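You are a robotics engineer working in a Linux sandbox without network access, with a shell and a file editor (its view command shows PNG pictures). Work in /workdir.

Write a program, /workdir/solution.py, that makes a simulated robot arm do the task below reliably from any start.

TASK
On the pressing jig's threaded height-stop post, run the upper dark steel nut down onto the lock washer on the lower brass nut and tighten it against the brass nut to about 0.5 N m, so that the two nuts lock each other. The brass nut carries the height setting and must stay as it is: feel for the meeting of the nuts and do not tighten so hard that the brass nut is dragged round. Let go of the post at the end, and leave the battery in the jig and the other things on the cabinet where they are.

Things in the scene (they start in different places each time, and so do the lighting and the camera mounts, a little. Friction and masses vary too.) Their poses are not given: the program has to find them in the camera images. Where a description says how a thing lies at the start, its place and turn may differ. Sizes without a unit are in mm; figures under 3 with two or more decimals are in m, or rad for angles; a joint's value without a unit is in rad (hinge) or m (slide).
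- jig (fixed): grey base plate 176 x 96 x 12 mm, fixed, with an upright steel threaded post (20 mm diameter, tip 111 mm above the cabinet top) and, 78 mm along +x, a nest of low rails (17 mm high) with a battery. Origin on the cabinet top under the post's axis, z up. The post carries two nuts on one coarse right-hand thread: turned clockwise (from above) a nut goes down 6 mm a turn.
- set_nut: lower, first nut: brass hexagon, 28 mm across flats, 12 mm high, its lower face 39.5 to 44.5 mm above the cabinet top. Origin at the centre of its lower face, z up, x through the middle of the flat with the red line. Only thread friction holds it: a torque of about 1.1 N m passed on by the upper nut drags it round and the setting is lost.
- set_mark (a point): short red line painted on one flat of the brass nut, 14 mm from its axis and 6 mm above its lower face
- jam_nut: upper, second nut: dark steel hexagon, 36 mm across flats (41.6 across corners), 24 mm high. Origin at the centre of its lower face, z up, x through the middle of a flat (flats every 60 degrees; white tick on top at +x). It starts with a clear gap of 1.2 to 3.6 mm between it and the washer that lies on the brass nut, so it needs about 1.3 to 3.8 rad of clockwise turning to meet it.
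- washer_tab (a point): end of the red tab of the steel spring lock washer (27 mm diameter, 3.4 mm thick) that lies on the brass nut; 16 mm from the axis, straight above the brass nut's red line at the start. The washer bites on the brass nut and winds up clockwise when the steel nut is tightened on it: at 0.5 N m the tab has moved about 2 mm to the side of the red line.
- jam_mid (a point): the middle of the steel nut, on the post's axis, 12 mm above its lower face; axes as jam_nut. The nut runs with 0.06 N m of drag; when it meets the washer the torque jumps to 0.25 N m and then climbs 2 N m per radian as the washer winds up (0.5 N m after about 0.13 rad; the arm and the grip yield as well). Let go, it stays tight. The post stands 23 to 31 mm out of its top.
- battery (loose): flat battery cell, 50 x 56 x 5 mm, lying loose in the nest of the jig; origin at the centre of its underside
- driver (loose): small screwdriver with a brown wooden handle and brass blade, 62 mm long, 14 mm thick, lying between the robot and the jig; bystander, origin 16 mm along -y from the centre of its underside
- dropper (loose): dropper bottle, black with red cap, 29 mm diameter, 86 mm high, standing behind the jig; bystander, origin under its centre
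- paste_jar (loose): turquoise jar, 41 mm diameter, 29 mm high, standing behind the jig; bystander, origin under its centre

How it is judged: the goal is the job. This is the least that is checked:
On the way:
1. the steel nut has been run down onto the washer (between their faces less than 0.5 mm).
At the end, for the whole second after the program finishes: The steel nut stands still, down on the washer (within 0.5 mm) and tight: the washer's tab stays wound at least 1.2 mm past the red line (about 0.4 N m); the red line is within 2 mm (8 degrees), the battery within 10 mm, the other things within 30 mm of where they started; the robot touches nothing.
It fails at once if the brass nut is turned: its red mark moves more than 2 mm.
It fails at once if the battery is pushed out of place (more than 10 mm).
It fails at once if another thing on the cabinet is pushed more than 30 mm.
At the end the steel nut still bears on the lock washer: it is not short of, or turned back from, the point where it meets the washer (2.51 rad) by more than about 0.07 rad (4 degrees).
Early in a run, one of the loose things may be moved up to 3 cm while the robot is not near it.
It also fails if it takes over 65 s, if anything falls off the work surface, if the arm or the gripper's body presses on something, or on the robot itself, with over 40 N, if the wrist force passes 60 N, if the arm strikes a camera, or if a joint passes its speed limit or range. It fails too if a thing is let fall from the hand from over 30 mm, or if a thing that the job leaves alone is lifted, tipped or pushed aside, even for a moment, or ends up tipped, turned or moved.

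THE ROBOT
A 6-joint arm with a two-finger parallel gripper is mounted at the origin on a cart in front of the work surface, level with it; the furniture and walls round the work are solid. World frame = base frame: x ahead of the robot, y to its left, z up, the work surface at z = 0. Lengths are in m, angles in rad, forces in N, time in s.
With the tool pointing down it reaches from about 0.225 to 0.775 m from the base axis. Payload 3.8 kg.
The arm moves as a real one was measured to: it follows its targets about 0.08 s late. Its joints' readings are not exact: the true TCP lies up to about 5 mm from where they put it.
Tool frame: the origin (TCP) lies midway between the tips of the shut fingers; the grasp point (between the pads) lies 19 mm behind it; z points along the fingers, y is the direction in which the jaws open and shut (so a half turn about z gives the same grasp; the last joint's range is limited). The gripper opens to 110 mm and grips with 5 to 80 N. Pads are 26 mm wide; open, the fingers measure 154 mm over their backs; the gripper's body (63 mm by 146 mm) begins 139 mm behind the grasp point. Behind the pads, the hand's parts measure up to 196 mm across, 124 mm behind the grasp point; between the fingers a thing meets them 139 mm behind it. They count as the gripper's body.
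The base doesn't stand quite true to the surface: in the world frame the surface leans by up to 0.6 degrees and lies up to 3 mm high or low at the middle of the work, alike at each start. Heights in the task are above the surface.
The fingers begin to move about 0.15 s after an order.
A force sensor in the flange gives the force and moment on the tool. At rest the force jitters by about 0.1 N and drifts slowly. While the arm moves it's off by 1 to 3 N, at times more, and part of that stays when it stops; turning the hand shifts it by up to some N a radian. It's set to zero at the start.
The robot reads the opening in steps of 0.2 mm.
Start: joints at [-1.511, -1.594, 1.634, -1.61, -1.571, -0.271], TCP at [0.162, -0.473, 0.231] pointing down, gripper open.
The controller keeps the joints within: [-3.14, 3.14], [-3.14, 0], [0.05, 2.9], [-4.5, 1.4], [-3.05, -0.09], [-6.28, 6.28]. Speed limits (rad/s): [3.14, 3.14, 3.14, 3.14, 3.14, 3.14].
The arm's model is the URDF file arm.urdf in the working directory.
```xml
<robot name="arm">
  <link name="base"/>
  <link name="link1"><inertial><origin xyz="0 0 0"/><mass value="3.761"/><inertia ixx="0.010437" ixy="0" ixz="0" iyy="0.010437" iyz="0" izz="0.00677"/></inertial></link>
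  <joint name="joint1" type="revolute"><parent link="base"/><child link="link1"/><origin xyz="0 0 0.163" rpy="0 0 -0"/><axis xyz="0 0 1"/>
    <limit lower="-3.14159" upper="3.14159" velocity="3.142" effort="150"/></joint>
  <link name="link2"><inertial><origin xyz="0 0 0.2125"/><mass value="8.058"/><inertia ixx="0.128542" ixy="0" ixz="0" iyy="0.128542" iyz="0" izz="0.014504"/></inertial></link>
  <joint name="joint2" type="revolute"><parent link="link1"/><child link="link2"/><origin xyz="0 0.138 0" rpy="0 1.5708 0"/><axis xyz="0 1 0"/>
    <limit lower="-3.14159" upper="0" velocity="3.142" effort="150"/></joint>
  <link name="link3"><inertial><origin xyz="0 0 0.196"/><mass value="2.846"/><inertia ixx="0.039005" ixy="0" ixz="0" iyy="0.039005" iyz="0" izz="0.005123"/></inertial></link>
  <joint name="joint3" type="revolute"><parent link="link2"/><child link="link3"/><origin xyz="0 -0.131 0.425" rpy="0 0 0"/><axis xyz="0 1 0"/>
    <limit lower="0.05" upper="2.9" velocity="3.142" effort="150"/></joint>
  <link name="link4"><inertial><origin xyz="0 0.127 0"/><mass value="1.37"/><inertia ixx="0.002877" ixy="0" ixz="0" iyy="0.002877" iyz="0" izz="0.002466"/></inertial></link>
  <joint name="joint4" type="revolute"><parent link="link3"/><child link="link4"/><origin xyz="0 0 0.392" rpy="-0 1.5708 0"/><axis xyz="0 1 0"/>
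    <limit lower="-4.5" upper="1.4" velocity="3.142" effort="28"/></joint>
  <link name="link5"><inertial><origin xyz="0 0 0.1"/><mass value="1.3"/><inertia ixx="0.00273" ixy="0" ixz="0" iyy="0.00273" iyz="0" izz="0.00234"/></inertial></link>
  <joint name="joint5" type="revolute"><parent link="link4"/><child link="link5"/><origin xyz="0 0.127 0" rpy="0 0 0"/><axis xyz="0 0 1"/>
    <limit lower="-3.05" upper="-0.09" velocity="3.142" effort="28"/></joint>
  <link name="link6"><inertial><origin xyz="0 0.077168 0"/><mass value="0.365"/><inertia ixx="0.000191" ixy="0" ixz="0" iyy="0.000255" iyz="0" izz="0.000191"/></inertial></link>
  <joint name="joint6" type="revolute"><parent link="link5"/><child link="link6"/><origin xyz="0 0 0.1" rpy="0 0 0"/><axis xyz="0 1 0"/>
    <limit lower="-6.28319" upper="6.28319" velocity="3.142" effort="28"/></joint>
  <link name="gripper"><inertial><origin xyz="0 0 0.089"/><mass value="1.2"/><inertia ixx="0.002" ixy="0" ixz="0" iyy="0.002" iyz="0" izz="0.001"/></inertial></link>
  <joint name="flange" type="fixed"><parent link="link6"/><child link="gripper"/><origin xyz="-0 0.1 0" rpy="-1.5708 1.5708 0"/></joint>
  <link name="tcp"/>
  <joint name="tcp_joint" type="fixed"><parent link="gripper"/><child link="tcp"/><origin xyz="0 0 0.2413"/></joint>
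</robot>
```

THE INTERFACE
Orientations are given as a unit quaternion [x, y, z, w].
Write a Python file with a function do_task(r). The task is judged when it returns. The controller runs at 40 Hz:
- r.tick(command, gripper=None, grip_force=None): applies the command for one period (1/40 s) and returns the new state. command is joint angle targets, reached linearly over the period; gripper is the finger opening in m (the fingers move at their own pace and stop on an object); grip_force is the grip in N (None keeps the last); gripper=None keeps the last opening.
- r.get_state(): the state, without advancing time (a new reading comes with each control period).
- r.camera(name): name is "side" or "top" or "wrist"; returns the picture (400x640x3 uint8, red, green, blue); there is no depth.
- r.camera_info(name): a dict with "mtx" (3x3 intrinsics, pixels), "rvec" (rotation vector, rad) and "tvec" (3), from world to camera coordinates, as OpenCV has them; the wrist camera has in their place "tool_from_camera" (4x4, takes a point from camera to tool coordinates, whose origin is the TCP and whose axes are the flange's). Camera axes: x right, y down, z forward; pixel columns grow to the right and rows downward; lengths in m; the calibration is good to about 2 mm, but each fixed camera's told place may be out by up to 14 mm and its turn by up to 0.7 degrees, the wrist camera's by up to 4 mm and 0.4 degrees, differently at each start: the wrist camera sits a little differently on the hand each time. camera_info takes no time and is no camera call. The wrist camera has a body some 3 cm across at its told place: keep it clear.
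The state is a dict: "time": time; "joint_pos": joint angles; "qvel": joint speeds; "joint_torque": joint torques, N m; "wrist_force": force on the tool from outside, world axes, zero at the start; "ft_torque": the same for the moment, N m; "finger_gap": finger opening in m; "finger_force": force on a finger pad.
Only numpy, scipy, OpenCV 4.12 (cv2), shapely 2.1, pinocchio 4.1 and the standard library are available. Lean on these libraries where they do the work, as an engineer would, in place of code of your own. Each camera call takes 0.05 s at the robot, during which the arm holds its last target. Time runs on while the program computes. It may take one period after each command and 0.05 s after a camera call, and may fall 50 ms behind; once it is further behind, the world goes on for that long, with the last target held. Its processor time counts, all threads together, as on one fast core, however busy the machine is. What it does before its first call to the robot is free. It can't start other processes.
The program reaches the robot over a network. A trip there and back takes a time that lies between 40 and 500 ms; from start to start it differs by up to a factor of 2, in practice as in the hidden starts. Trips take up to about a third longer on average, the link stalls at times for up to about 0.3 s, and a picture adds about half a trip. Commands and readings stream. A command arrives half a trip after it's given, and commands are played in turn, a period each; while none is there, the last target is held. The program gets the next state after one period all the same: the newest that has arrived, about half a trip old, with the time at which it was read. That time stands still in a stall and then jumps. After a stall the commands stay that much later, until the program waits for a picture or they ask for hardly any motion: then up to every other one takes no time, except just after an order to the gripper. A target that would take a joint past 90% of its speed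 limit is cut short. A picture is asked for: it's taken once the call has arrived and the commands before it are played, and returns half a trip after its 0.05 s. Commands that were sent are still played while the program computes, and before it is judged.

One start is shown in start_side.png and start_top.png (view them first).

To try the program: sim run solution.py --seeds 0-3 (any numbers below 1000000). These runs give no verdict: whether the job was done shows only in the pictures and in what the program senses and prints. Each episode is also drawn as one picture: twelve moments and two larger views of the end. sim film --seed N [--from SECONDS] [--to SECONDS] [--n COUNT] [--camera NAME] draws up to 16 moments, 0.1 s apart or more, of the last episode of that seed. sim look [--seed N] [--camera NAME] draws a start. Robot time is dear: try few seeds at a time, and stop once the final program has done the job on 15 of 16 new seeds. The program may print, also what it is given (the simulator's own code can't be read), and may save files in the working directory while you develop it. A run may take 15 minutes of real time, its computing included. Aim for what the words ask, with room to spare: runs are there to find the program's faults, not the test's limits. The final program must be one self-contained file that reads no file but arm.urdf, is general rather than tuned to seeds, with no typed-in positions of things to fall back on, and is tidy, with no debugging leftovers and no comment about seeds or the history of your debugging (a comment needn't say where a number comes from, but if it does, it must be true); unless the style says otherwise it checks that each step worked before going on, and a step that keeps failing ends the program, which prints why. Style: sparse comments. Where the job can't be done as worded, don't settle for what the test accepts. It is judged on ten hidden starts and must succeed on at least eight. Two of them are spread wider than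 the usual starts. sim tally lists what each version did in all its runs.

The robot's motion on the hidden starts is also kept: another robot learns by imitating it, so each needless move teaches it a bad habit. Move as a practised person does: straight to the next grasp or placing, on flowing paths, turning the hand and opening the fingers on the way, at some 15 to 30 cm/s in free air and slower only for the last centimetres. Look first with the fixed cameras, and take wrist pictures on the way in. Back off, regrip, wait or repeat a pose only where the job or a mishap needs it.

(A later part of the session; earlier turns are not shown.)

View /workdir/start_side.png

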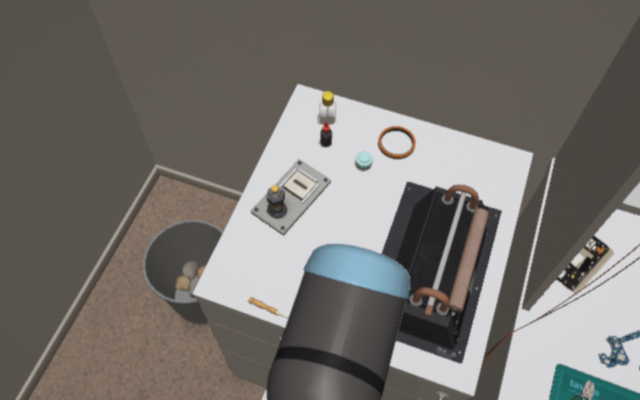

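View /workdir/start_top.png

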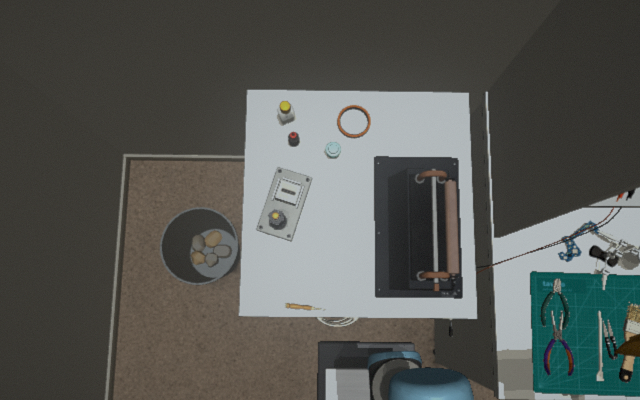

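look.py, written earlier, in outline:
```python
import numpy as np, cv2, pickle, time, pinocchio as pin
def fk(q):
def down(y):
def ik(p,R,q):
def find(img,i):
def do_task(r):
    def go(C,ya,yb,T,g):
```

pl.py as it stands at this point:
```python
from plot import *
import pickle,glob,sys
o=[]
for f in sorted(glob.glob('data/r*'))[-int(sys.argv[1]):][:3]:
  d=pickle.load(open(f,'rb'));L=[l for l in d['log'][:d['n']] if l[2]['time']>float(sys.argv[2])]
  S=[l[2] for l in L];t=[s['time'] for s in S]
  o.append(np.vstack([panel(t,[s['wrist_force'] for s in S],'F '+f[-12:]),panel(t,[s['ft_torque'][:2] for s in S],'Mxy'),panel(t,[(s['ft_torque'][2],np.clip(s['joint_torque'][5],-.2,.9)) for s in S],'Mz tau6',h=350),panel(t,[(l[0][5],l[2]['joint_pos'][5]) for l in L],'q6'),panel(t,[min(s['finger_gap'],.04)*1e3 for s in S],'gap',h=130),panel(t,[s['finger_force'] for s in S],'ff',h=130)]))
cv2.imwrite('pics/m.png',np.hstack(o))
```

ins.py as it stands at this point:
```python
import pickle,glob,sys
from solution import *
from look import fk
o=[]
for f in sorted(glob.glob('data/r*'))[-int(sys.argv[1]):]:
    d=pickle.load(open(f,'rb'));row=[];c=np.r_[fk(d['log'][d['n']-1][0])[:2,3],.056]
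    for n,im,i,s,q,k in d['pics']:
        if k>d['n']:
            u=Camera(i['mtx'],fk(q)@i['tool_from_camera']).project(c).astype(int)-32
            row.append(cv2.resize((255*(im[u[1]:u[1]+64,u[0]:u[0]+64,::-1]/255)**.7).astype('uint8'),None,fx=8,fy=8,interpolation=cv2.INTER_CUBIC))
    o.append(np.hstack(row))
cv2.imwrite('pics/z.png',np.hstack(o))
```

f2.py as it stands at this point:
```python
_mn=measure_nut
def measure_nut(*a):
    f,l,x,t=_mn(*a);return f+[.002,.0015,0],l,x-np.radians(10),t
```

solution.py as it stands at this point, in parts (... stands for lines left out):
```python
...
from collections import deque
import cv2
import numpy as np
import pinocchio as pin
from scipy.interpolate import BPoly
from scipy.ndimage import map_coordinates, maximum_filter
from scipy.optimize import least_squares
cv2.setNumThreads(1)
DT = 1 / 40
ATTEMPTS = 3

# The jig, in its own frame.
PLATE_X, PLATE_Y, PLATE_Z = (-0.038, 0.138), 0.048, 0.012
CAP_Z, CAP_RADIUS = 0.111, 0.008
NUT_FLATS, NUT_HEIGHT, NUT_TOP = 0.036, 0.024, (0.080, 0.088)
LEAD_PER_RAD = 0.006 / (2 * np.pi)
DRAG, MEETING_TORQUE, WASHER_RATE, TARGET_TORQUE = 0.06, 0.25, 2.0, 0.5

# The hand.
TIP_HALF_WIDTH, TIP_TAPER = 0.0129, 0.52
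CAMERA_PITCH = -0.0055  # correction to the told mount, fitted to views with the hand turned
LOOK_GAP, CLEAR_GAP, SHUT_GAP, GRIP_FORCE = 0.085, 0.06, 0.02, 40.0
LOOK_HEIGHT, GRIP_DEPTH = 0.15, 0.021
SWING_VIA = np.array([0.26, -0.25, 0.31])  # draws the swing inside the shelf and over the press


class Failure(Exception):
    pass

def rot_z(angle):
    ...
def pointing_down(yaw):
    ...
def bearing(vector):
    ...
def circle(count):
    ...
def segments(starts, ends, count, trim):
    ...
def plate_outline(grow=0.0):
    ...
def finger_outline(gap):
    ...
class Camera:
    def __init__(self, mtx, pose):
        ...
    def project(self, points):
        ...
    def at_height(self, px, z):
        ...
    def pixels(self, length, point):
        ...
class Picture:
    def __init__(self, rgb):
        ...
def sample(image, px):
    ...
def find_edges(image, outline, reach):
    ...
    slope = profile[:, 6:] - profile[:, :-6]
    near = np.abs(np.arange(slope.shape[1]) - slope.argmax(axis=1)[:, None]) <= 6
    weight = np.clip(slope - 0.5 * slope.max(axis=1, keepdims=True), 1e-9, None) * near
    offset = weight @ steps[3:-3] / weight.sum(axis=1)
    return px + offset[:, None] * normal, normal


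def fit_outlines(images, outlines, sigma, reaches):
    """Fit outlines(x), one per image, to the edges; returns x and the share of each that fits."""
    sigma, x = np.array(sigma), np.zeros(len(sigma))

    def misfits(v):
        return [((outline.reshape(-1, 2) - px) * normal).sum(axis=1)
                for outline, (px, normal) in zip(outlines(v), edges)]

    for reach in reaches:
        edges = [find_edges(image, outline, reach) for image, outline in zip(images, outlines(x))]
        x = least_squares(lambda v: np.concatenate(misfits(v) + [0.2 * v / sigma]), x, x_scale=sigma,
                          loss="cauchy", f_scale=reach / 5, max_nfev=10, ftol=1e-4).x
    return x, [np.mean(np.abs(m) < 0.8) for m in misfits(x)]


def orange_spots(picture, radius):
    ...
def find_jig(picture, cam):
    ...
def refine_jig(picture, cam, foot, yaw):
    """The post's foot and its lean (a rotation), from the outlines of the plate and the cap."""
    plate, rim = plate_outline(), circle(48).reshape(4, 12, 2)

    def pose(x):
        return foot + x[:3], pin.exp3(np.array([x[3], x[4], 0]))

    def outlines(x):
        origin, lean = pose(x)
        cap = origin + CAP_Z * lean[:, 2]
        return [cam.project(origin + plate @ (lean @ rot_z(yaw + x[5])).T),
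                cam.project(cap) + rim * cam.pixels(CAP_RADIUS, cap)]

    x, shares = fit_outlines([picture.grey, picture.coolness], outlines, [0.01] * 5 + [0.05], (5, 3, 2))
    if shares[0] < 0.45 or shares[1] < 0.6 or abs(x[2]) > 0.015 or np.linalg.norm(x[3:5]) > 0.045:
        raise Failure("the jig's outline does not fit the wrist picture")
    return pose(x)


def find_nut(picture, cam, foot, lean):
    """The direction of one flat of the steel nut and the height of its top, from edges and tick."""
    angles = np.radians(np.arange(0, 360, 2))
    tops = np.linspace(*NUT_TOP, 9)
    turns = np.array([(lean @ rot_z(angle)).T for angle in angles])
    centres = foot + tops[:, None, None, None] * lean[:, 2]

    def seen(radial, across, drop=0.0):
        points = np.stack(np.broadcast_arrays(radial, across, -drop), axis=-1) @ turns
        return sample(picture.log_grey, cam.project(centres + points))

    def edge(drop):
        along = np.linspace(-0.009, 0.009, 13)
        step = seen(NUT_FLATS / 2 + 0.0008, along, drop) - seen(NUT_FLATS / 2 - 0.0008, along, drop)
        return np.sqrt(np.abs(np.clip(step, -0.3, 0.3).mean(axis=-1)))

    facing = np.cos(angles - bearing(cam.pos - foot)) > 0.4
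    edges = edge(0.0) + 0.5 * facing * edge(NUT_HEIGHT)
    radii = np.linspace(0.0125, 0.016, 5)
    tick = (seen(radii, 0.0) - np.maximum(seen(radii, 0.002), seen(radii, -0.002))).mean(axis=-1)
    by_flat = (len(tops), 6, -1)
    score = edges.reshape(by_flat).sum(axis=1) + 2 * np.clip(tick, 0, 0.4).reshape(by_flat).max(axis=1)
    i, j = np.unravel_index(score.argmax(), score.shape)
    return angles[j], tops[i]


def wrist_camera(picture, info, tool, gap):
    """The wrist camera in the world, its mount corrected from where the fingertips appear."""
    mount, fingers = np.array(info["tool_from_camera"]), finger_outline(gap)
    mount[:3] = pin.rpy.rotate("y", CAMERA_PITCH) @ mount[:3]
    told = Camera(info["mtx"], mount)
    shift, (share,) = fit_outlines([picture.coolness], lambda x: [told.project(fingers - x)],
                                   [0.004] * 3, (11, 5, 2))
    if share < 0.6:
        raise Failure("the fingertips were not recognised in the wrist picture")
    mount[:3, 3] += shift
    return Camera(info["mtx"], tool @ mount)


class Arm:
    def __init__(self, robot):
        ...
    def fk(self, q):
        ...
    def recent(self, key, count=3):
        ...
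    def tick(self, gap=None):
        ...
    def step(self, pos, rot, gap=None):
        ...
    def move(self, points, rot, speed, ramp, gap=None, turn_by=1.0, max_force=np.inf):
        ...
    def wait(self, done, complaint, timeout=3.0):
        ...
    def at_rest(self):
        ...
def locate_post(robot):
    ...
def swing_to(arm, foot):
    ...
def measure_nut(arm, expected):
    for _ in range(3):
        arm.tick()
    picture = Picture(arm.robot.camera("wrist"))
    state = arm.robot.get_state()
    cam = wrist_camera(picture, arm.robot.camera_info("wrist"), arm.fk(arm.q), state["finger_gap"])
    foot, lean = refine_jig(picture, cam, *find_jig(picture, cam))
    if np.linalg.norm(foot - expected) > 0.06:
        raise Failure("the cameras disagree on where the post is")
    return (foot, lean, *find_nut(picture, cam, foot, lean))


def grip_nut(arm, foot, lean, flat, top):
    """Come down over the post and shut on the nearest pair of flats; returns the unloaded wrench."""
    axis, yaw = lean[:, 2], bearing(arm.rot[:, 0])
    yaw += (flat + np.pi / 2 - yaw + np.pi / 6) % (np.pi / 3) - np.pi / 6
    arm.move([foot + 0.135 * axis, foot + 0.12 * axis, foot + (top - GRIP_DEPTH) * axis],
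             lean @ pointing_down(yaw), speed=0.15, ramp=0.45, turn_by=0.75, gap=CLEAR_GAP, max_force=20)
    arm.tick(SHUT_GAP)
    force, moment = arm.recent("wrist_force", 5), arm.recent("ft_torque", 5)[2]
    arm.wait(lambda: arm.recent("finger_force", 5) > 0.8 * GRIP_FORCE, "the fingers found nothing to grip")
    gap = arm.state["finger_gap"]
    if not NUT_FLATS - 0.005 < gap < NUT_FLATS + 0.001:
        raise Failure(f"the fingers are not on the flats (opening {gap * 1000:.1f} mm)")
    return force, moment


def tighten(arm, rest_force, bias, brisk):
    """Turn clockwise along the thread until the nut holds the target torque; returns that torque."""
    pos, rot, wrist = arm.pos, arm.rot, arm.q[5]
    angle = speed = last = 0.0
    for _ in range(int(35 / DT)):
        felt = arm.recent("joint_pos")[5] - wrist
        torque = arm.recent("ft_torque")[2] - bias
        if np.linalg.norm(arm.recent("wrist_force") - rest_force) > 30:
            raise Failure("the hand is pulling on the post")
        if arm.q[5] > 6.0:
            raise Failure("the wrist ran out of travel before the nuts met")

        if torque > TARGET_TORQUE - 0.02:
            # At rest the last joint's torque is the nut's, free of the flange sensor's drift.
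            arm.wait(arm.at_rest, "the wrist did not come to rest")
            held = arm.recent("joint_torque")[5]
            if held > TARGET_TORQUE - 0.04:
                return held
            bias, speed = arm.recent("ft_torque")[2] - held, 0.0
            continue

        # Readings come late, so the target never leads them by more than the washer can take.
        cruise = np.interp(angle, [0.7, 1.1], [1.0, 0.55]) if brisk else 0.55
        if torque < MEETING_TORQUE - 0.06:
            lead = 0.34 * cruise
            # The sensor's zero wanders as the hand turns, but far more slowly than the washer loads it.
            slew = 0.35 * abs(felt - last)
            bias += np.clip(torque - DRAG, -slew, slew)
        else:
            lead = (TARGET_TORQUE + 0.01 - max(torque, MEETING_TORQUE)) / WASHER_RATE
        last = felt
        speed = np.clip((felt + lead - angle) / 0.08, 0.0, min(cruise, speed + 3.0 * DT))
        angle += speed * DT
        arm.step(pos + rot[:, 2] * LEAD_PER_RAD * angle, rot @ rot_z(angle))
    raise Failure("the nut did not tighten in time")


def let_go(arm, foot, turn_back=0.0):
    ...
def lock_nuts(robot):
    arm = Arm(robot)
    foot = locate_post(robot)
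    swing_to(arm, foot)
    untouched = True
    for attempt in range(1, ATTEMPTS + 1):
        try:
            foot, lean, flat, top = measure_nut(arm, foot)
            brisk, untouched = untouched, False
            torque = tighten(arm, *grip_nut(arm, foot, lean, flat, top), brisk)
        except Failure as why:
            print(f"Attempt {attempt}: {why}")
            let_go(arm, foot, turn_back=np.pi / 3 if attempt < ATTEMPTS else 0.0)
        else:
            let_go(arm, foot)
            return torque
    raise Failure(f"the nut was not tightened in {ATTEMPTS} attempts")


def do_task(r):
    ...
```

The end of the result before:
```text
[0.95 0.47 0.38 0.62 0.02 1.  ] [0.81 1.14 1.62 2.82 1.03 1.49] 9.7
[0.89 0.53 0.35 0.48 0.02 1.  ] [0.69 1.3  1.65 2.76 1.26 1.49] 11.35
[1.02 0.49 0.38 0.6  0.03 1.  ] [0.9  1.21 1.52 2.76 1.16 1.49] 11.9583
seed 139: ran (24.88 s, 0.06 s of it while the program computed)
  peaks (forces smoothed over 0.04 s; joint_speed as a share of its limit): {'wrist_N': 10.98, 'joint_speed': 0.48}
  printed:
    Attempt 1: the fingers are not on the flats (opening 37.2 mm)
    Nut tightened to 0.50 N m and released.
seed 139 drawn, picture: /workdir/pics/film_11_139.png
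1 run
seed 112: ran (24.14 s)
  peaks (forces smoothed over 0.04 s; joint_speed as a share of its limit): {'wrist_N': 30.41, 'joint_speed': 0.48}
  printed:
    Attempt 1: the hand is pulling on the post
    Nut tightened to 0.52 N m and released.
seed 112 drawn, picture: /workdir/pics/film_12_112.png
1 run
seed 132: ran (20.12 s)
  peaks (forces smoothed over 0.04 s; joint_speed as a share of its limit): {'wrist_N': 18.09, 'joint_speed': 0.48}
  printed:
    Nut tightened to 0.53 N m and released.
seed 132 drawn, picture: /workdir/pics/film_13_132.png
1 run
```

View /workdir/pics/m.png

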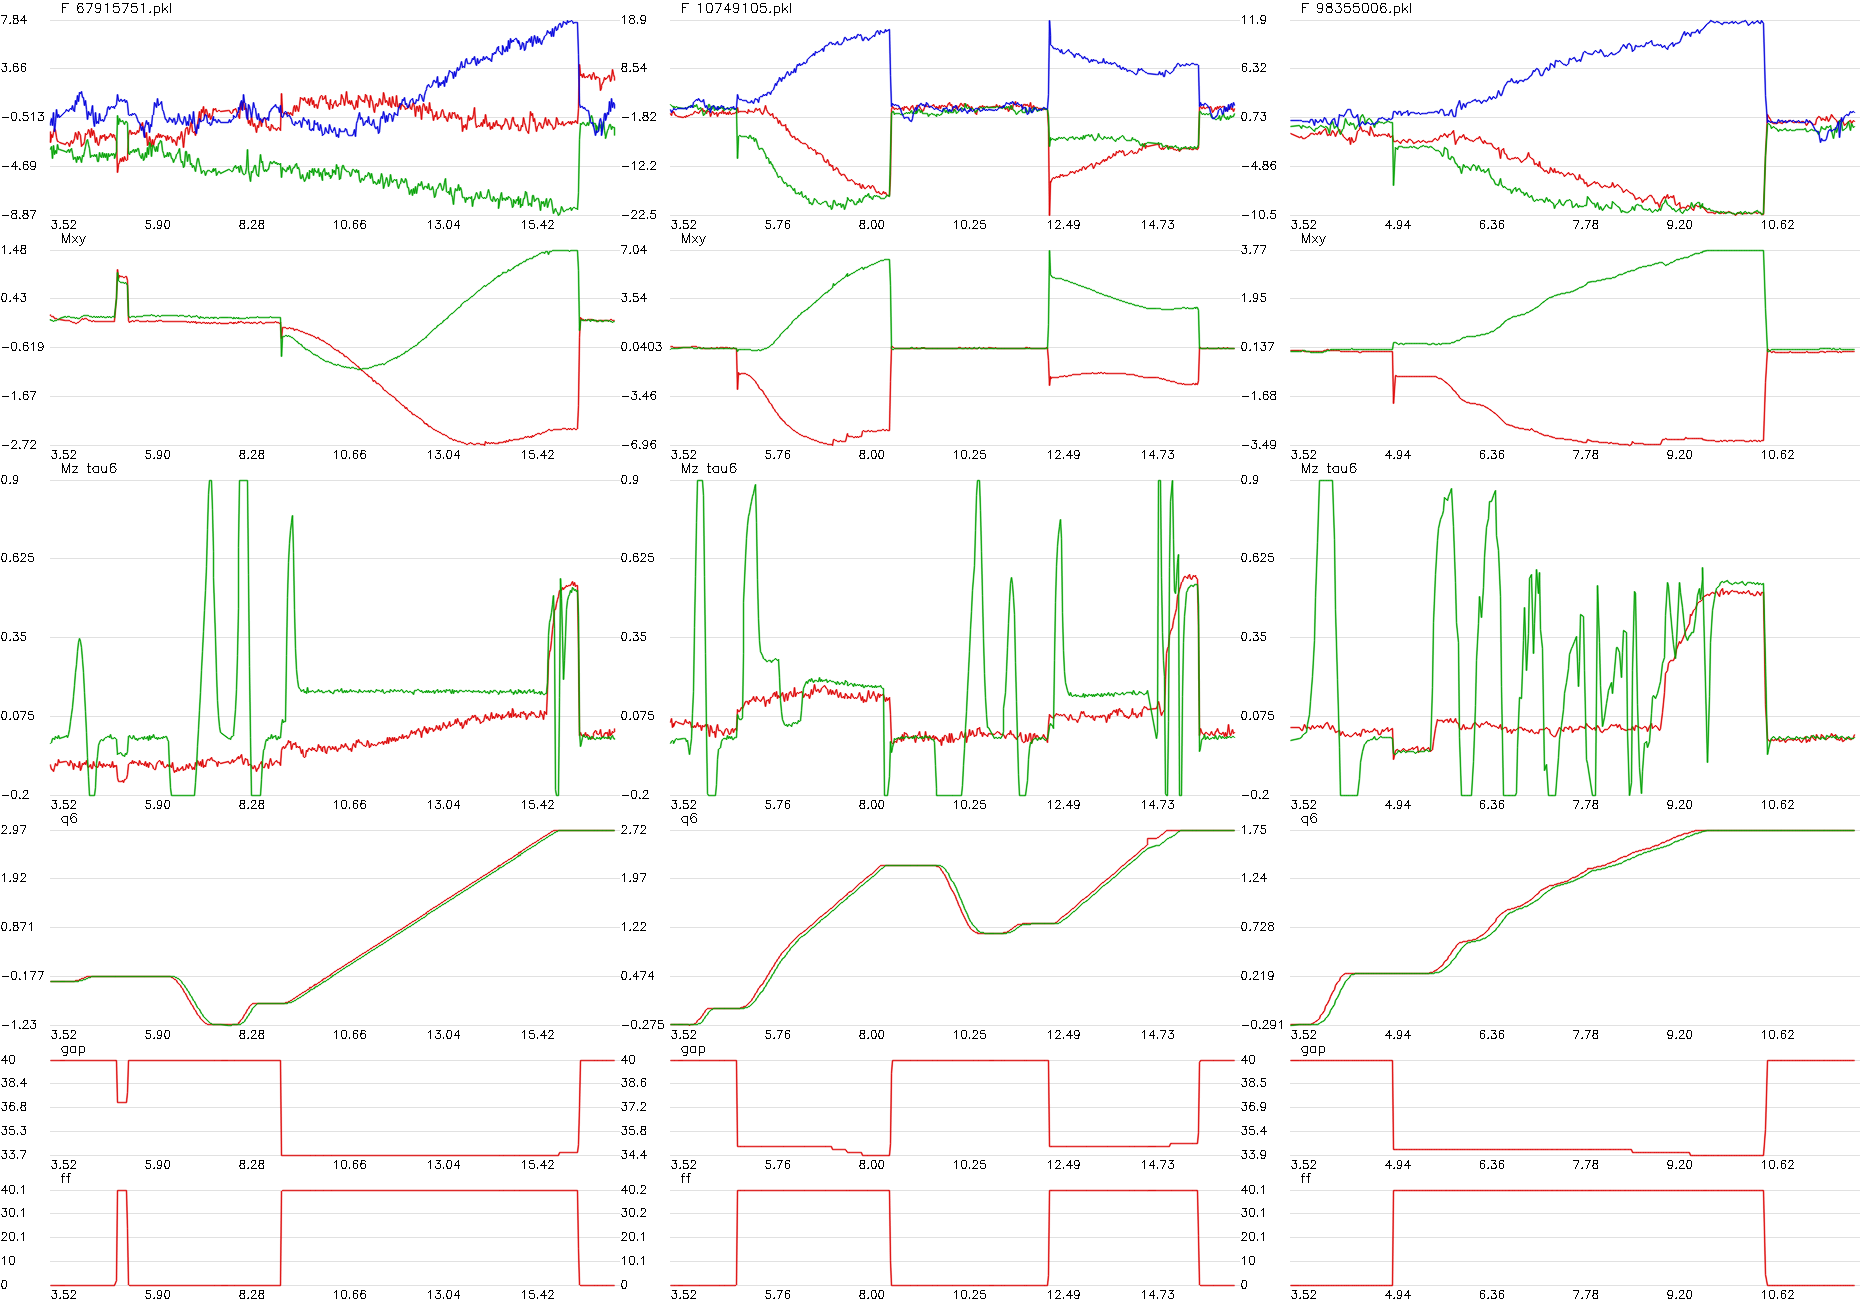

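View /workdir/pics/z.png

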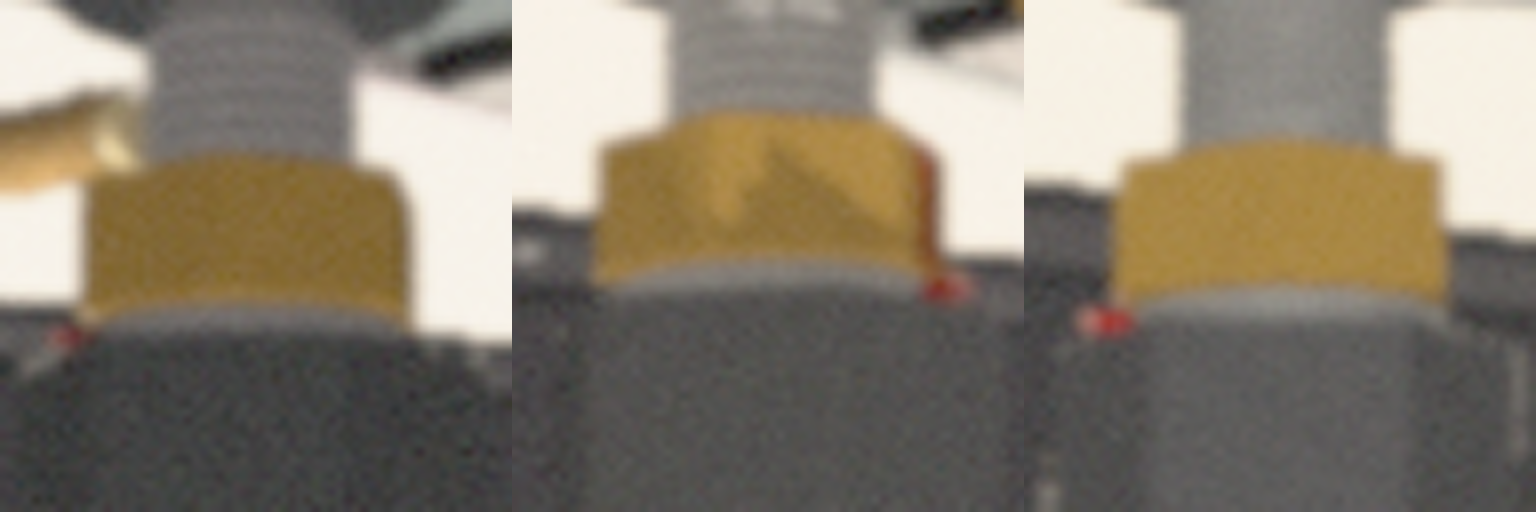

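```bash
cd /workdir; cat > an.py <<'E'
import pickle,glob,sys
from solution import *
from look import fk
np.set_printoptions(precision=2,suppress=True,linewidth=170)
for f in sorted(glob.glob('data/r*'))[-int(sys.argv[1]):]:
    d=pickle.load(open(f,'rb'));L=d['log'][:d['n']];print(f[-12:])
    n,im,i,s,q,k=d['pics'][1];P=fk(q)[:3,3]
    print('  lag',[(round(l[2]['time']-s['time'],3),round(1e3*np.linalg.norm(fk(l[2]['joint_pos'])[:3,3]-P),2)) for l in L[k-2:k]+[(0,0,s)]+L[k:k+3]],s['finger_gap'])
    pic=Picture(im);cam=wrist_camera(pic,i,fk(q),s['finger_gap']);foot,lean=refine_jig(pic,cam,*find_jig(pic,cam))
    print('  mount',(np.linalg.inv(fk(q))@np.r_[cam.pos,1]-i['tool_from_camera'][:,3])[:3]*1e3,'foot',foot*1e3,'lean',lean[:2,2]*1e3)
    g=[j for j,l in enumerate(L) if l[2]['finger_force']>30];g=np.split(g,np.nonzero(np.diff(g)>1)[0]+1)[-1]
    M0=L[g[0]-4][2]['ft_torque'];M1=L[g[-1]+5][2]['ft_torque'];T=fk(L[g[0]][0])
    th=np.array([L[j][2]['joint_pos'][5] for j in g]);th-=th[0]
    M=np.array([L[j][2]['ft_torque']-M0-(M1-M0)*t/th[-1] for j,t in zip(g,th)]);F=np.c_[-M[:,1],M[:,0]]/.235
    # force from TCP offset e (tool frame at grip): F=-K(e - R e_x)
    F=F@T[:2,:2];idx=[3,len(g)//3,2*len(g)//3,-3];print('  th',th[idx],'F tool0',F[idx].ravel())
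E
python3 an.py 8
```

```text
29872695.pkl
  lag [(-0.183, np.float64(2.07)), (-0.158, np.float64(1.15)), (0.0, np.float64(0.11)), (0.075, np.float64(0.04)), (0.092, np.float64(0.02)), (0.125, np.float64(0.02))] 0.075032
  mount [-0.22 -1.92  0.84] foot [532.25 243.36  -0.  ] lean [  2.83 -10.44]
  th [ 0.   -0.    0.92  1.89] F tool0 [ 0.29 -1.15 -0.15  1.08 -2.11  0.79 -3.76  0.33]
47754865.pkl
  lag [(-0.167, np.float64(0.99)), (-0.142, np.float64(0.49)), (0.0, np.float64(0.09)), (0.083, np.float64(0.04)), (0.117, np.float64(0.02)), (0.142, np.float64(0.01))] 0.075032
  mount [4.89 1.69 2.28] foot [579.53 311.18  -0.24] lean [ 0.26 -8.86]
  th [ 0.   -0.    1.08  2.29] F tool0 [ 0.04  0.56  0.    0.66 -0.89  2.17 -2.67  0.97]
35895257.pkl
  lag [(-0.35, np.float64(20.76)), (-0.325, np.float64(16.7)), (0.0, np.float64(0.08)), (0.025, np.float64(0.07)), (0.05, np.float64(0.05)), (0.075, np.float64(0.04))] 0.084992
  mount [4.3  3.25 4.16] foot [429.98 171.48  -0.8 ] lean [ 0.54 -5.49]
  th [0.   0.9  1.62 2.  ] F tool0 [ 0.02 -0.49  1.12 -2.71  3.74 -3.07  5.97 -2.2 ]
17405589.pkl
  lag [(-0.158, np.float64(0.35)), (-0.133, np.float64(0.23)), (0.0, np.float64(0.05)), (0.075, np.float64(0.02)), (0.1, np.float64(0.02)), (0.125, np.float64(0.01))] 0.084992
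  mount [0.04 0.68 4.81] foot [546.55 301.2    2.54] lean [ 8.03 -2.29]
  th [0.   1.14 2.03 2.63] F tool0 [-0.06 -0.89  0.46 -2.06  2.45 -2.45  5.01 -1.82]
11391070.pkl
  lag [(-0.15, np.float64(0.57)), (-0.125, np.float64(0.3)), (0.0, np.float64(0.06)), (0.025, np.float64(0.04)), (0.05, np.float64(0.03)), (0.075, np.float64(0.02))] 0.084992
  mount [0.58 1.47 1.66] foot [402.22 240.45   1.64] lean [ -1.79 -10.8 ]
  th [0.   1.3  2.38 3.11] F tool0 [ 0.06 -0.19  4.92 -4.53 10.39 -2.54 10.23 -0.62]
67915751.pkl
  lag [(-0.15, np.float64(1.15)), (-0.125, np.float64(0.63)), (0.0, np.float64(0.09)), (0.025, np.float64(0.06)), (0.05, np.float64(0.04)), (0.075, np.float64(0.02))] 0.084992
  mount [-0.02  0.07  4.77] foot [341.34 306.77  -0.61] lean [-3.12 -4.78]
  th [-0.    1.24  2.62  3.72] F tool0 [-0.17 -1.76  3.88 -6.15 11.48 -1.77 11.71  2.12]
10749105.pkl
  lag [(-0.142, np.float64(0.28)), (-0.117, np.float64(0.18)), (0.0, np.float64(0.05)), (0.025, np.float64(0.04)), (0.05, np.float64(0.02)), (0.075, np.float64(0.01))] 0.084992
  mount [2.64 3.05 4.1 ] foot [423.63 238.95   0.11] lean [ 3.14 -8.27]
  th [0.   0.52 1.15 1.44] F tool0 [  3.11 -23.29   1.99 -18.56  -1.51 -15.08  -3.32 -16.12]
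98355006.pkl
  lag [(-0.15, np.float64(0.47)), (-0.117, np.float64(0.21)), (0.0, np.float64(0.06)), (0.025, np.float64(0.04)), (0.05, np.float64(0.02)), (0.067, np.float64(0.02))] 0.084992
  mount [1.98 2.08 4.06] foot [412.29 216.62   0.44] lean [-27.43 -17.89]
  th [0.   0.66 1.25 1.5 ] F tool0 [  0.59  -4.01   4.47 -12.31  11.93 -15.37  14.7  -15.13]
```

```bash
cd /workdir; cat > ov.py <<'E'
import pickle,glob,sys
import solution as S
from solution import *
from look import fk
np.set_printoptions(precision=2,suppress=True,linewidth=170)
fo=S.fit_outlines;last=[]
def spy(images,outlines,sigma,reaches):
    x,sh=fo(images,outlines,sigma,reaches);last.append((outlines(x),[find_edges(i,o,2)[0] for i,o in zip(images,outlines(x))],sh));return x,sh
S.fit_outlines=spy;o=[]
for f in sorted(glob.glob('data/r*'))[-int(sys.argv[1]):]:
    d=pickle.load(open(f,'rb'));n,im,i,s,q,k=d['pics'][1];last.clear()
    pic=Picture(im);cam=wrist_camera(pic,i,fk(q),s['finger_gap']);foot,lean=refine_jig(pic,cam,*find_jig(pic,cam));a,top=find_nut(pic,cam,foot,lean)
    print(f[-12:],[np.array(l[2]) for l in last],foot*1e3,lean[:2,2]*1e3,top)
    b=cv2.resize((255*(im[45:285,235:435,::-1]/255)**.7).astype('uint8'),None,fx=3,fy=3,interpolation=cv2.INTER_CUBIC)
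    def dot(p,c): cv2.circle(b,tuple(((p-[235,45]+.5)*3).astype(int)),1,c,-1)
    for O,E,_ in last:
        for oo,e in zip(O,E):
            for p,pe in zip(oo.reshape(-1,2),e): dot(p,(0,255,0) if np.linalg.norm(p-pe)<.8 else (0,0,255))
    for p in cam.project(foot+np.c_[circle(6)*.0208,np.full(6,top)]@(lean@rot_z(a+np.pi/6)).T): dot(p,(255,255,0))
    o.append(b)
o+=[o[0]*0]*(-len(o)%3);cv2.imwrite('pics/z.png',np.vstack([np.hstack(o[k:k+3]) for k in range(0,min(len(o),9),3)]))
E
python3 ov.py 6
```

View /workdir/pics/z.png

```text
35895257.pkl [array([0.99]), array([1., 1.])] [429.98 171.48  -0.8 ] [ 0.54 -5.49] 0.088
17405589.pkl [array([1.]), array([0.99, 1.  ])] [546.55 301.2    2.54] [ 8.03 -2.29] 0.088
11391070.pkl [array([0.92]), array([0.91, 1.  ])] [402.22 240.45   1.64] [ -1.79 -10.8 ] 0.088
67915751.pkl [array([0.96]), array([0.99, 1.  ])] [341.34 306.77  -0.61] [-3.12 -4.78] 0.088
10749105.pkl [array([1.]), array([0.91, 1.  ])] [423.63 238.95   0.11] [ 3.14 -8.27] 0.088
98355006.pkl [array([0.97]), array([0.67, 1.  ])] [412.29 216.62   0.44] [-27.43 -17.89] 0.088
```

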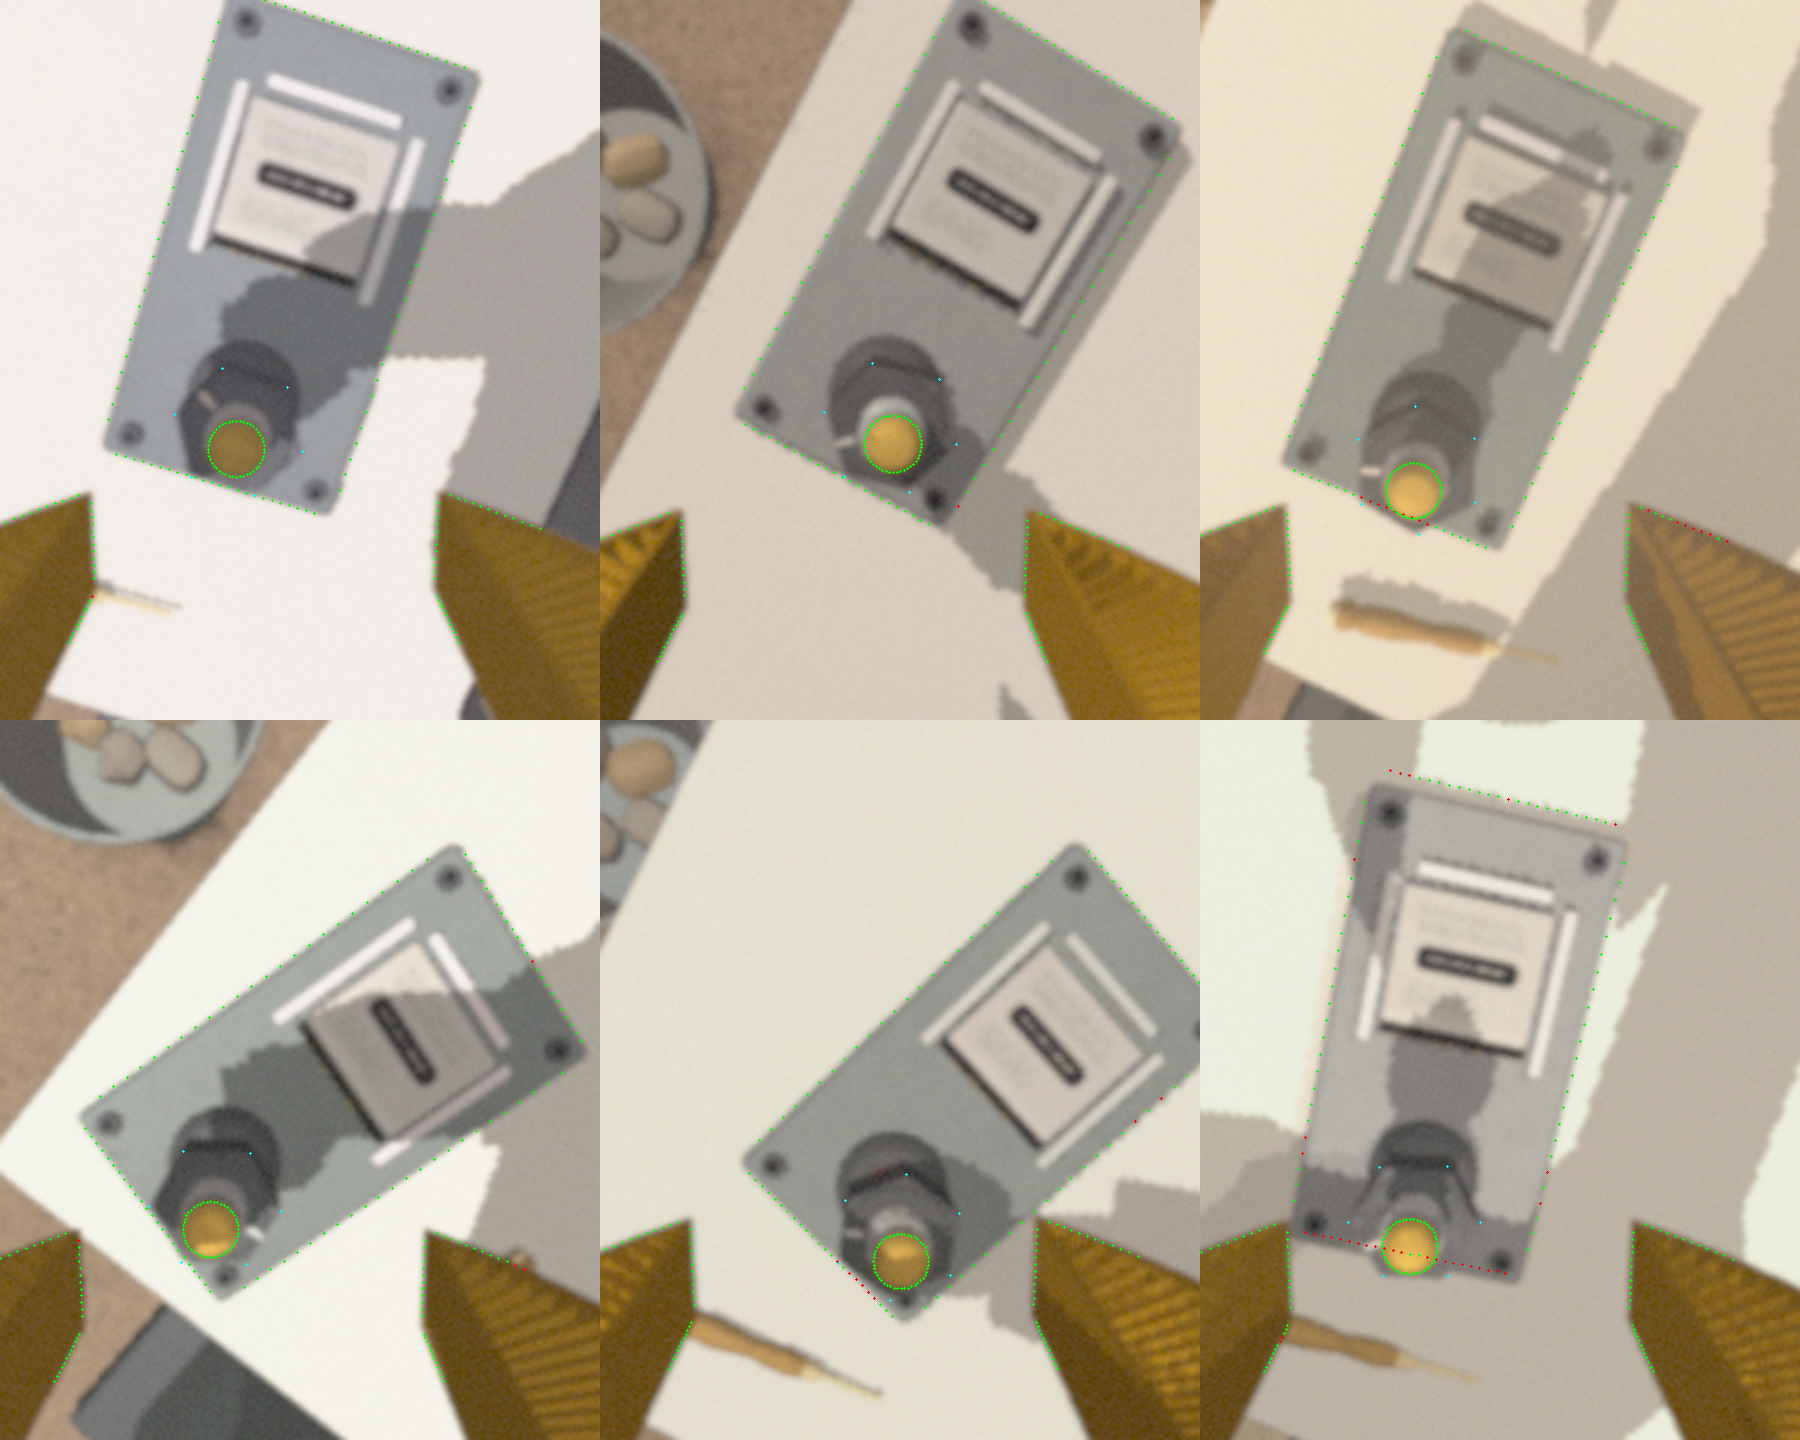

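```bash
cd /workdir; python3 - <<'E'
s=open('solution.py').read()
def rep(a,b):
    global s
    assert s.count(a)==1,a
    s=s.replace(a,b)
rep("NUT_FLATS, NUT_HEIGHT, NUT_TOP = 0.036, 0.024, (0.080, 0.088)","NUT_FLATS, NUT_HEIGHT = 0.036, 0.024")
rep("CAMERA_PITCH = -0.0055  # correction to the told mount, fitted to views with the hand turned","CAMERA_PITCH = -0.003  # typical error of the told mount")
rep("LOOK_HEIGHT, GRIP_DEPTH = 0.15, 0.021","LOOK_HEIGHT, GRIP_HEIGHT = 0.15, 0.064  # of the fingertips, above the post's foot\nSENSOR_TO_NUT = 0.232")
rep('''def fit_outlines(images, outlines, sigma, reaches):''','''def fit_outlines(images, outlines, start, sigma, reaches):''')
rep("sigma, x = np.array(sigma), np.zeros(len(sigma))","sigma, x = np.array(sigma), np.array(start, dtype=float)")
rep('''    x, shares = fit_outlines([picture.grey, picture.coolness], outlines, [0.01] * 5 + [0.05], (5, 3, 2))
''','''    # Short reaches from several depths along the cap's ray keep the fit off the plate's shadow.
    ray = foot + [0, 0, CAP_Z] - cam.pos
    fits = [fit_outlines([picture.grey, picture.coolness], outlines, [*ray * dz / ray[2], 0, 0, 0],
                         [0.01] * 5 + [0.05], (2.5, 2, 2)) for dz in (-0.007, 0.0, 0.007)]
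    x, shares = max(fits, key=lambda fit: sum(fit[1]))
''')
rep("[0.004] * 3, (11, 5, 2))","[0, 0, 0], [0.004] * 3, (11, 5, 2))")
rep('def find_nut(','def find_flat(')
rep('"""The direction of one flat of the steel nut and the height of its top, from edges and tick."""','"""The direction of one flat of the steel nut, from its edges and its white tick."""')
rep("tops = np.linspace(*NUT_TOP, 9)","tops = np.linspace(0.080, 0.091, 9)")
rep('''    i, j = np.unravel_index(score.argmax(), score.shape)
    return angles[j], tops[i]''','''    return angles[score.max(axis=0).argmax()]''')
rep("return (foot, lean, *find_nut(picture, cam, foot, lean))","return foot, lean, find_flat(picture, cam, foot, lean)")
rep("def grip_nut(arm, foot, lean, flat, top):","def grip_nut(arm, foot, lean, flat):")
rep("foot + (top - GRIP_DEPTH) * axis","foot + GRIP_HEIGHT * axis")
rep('arm.recent("ft_torque", 5)[2]','arm.recent("ft_torque", 5)')
rep("def tighten(arm, rest_force, bias, brisk):","def tighten(arm, rest_force, rest_moment, brisk):")
rep("    angle = speed = last = 0.0\n","    angle, speed, last, bias = 0.0, 0.0, 0.0, rest_moment[2]\n")
rep('''        arm.step(pos + rot[:, 2]''','''
        # Give way sideways to the post; the tilting moment shows that push more cleanly than the force.
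        push = np.cross([0, 0, 1], arm.recent("ft_torque") - rest_moment) / SENSOR_TO_NUT
        pos = pos + 0.0002 * DT * push * (1 - 1.5 / max(np.linalg.norm(push), 1.5))
        arm.step(pos + rot[:, 2]''')
rep("foot, lean, flat, top = measure_nut","foot, lean, flat = measure_nut")
rep("grip_nut(arm, foot, lean, flat, top), brisk","grip_nut(arm, foot, lean, flat), brisk")
open('solution.py','w').write(s)
E
sed -i 's/def spy(images,outlines,sigma,reaches)/def spy(images,outlines,st,sigma,reaches)/; s/fo(images,outlines,sigma/fo(images,outlines,st,sigma/; s/a,top=find_nut(pic,cam,foot,lean)/a,top=find_flat(pic,cam,foot,lean),.085/; s/for O,E,_ in last:/for O,E,_ in (last[0],max(last[1:],key=lambda l:sum(l[2]))):/' ov.py; python3 ov.py 8
(cat solution.py; echo "INSPECT=[1.7]"; cat dev.py) > t.py; sim run t.py --seeds 121,111
(cat solution.py; sed 's/f,l,x,t=/f,l,x=/; s/radians(10),t/radians(10)/' f2.py; cat f3.py; echo "INSPECT=[3.3]"; cat dev.py) > t.py; sim run t.py --seeds 112;  python3 pl.py 3 3.5; python3 ins.py 3
```

View /workdir/pics/m.png

View /workdir/pics/z.png

```text
29872695.pkl [array([1.]), array([0.96, 1.  ]), array([0.96, 1.  ]), array([0.96, 1.  ])] [531.87 243.18  -0.01] [ 5.12 -9.41] 0.085
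47754865.pkl [array([1.]), array([1., 1.]), array([1., 1.]), array([1., 1.])] [579.15 310.98  -0.25] [ 2.39 -7.72] 0.085
35895257.pkl [array([0.99]), array([1., 1.]), array([1., 1.]), array([1., 1.])] [429.58 171.33  -0.86] [ 2.86 -4.61] 0.085
17405589.pkl [array([1.]), array([0.99, 1.  ]), array([0.99, 1.  ]), array([0.99, 1.  ])] [546.18 300.99   2.5 ] [10.19 -1.07] 0.085
11391070.pkl [array([0.9]), array([0.91, 1.  ]), array([0.91, 1.  ]), array([0.91, 1.  ])] [401.86 240.25   1.61] [ 0.36 -9.61] 0.085
67915751.pkl [array([0.96]), array([0.99, 1.  ]), array([0.99, 1.  ]), array([0.99, 1.  ])] [341.03 306.5   -0.63] [-1.23 -3.15] 0.085
10749105.pkl [array([1.]), array([0.92, 1.  ]), array([0.92, 1.  ]), array([0.93, 1.  ])] [423.26 238.73   0.11] [ 5.23 -7.  ] 0.085
98355006.pkl [array([0.97]), array([0.73, 1.  ]), array([0.73, 1.  ]), array([0.73, 1.  ])] [408.43 215.52   1.77] [ 9.87 -7.72] 0.085
seed 121: ran (18.48 s, 0.05 s of it while the program computed)
  peaks (forces smoothed over 0.04 s; joint_speed as a share of its limit): {'wrist_N': 3.07, 'joint_speed': 0.47}
  printed:
    Nut tightened to 0.51 N m and released.
seed 111: ran (19.43 s, 0.07 s of it while the program computed)
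  peaks (forces smoothed over 0.04 s; joint_speed as a share of its limit): {'wrist_N': 2.75, 'joint_speed': 0.48}
  printed:
    Nut tightened to 0.50 N m and released.
seed 111 drawn, picture: /workdir/pics/film_15_111.png
seed 121 drawn, picture: /workdir/pics/film_15_121.png
2 run
seed 112: ran (28.67 s, 0.13 s of it while the program computed)
  peaks (forces smoothed over 0.04 s; joint_speed as a share of its limit): {'wrist_N': 6.33, 'joint_speed': 0.84}
  printed:
    Nut tightened to 0.55 N m and released.
seed 112 drawn, picture: /workdir/pics/film_16_112.png
1 run
```

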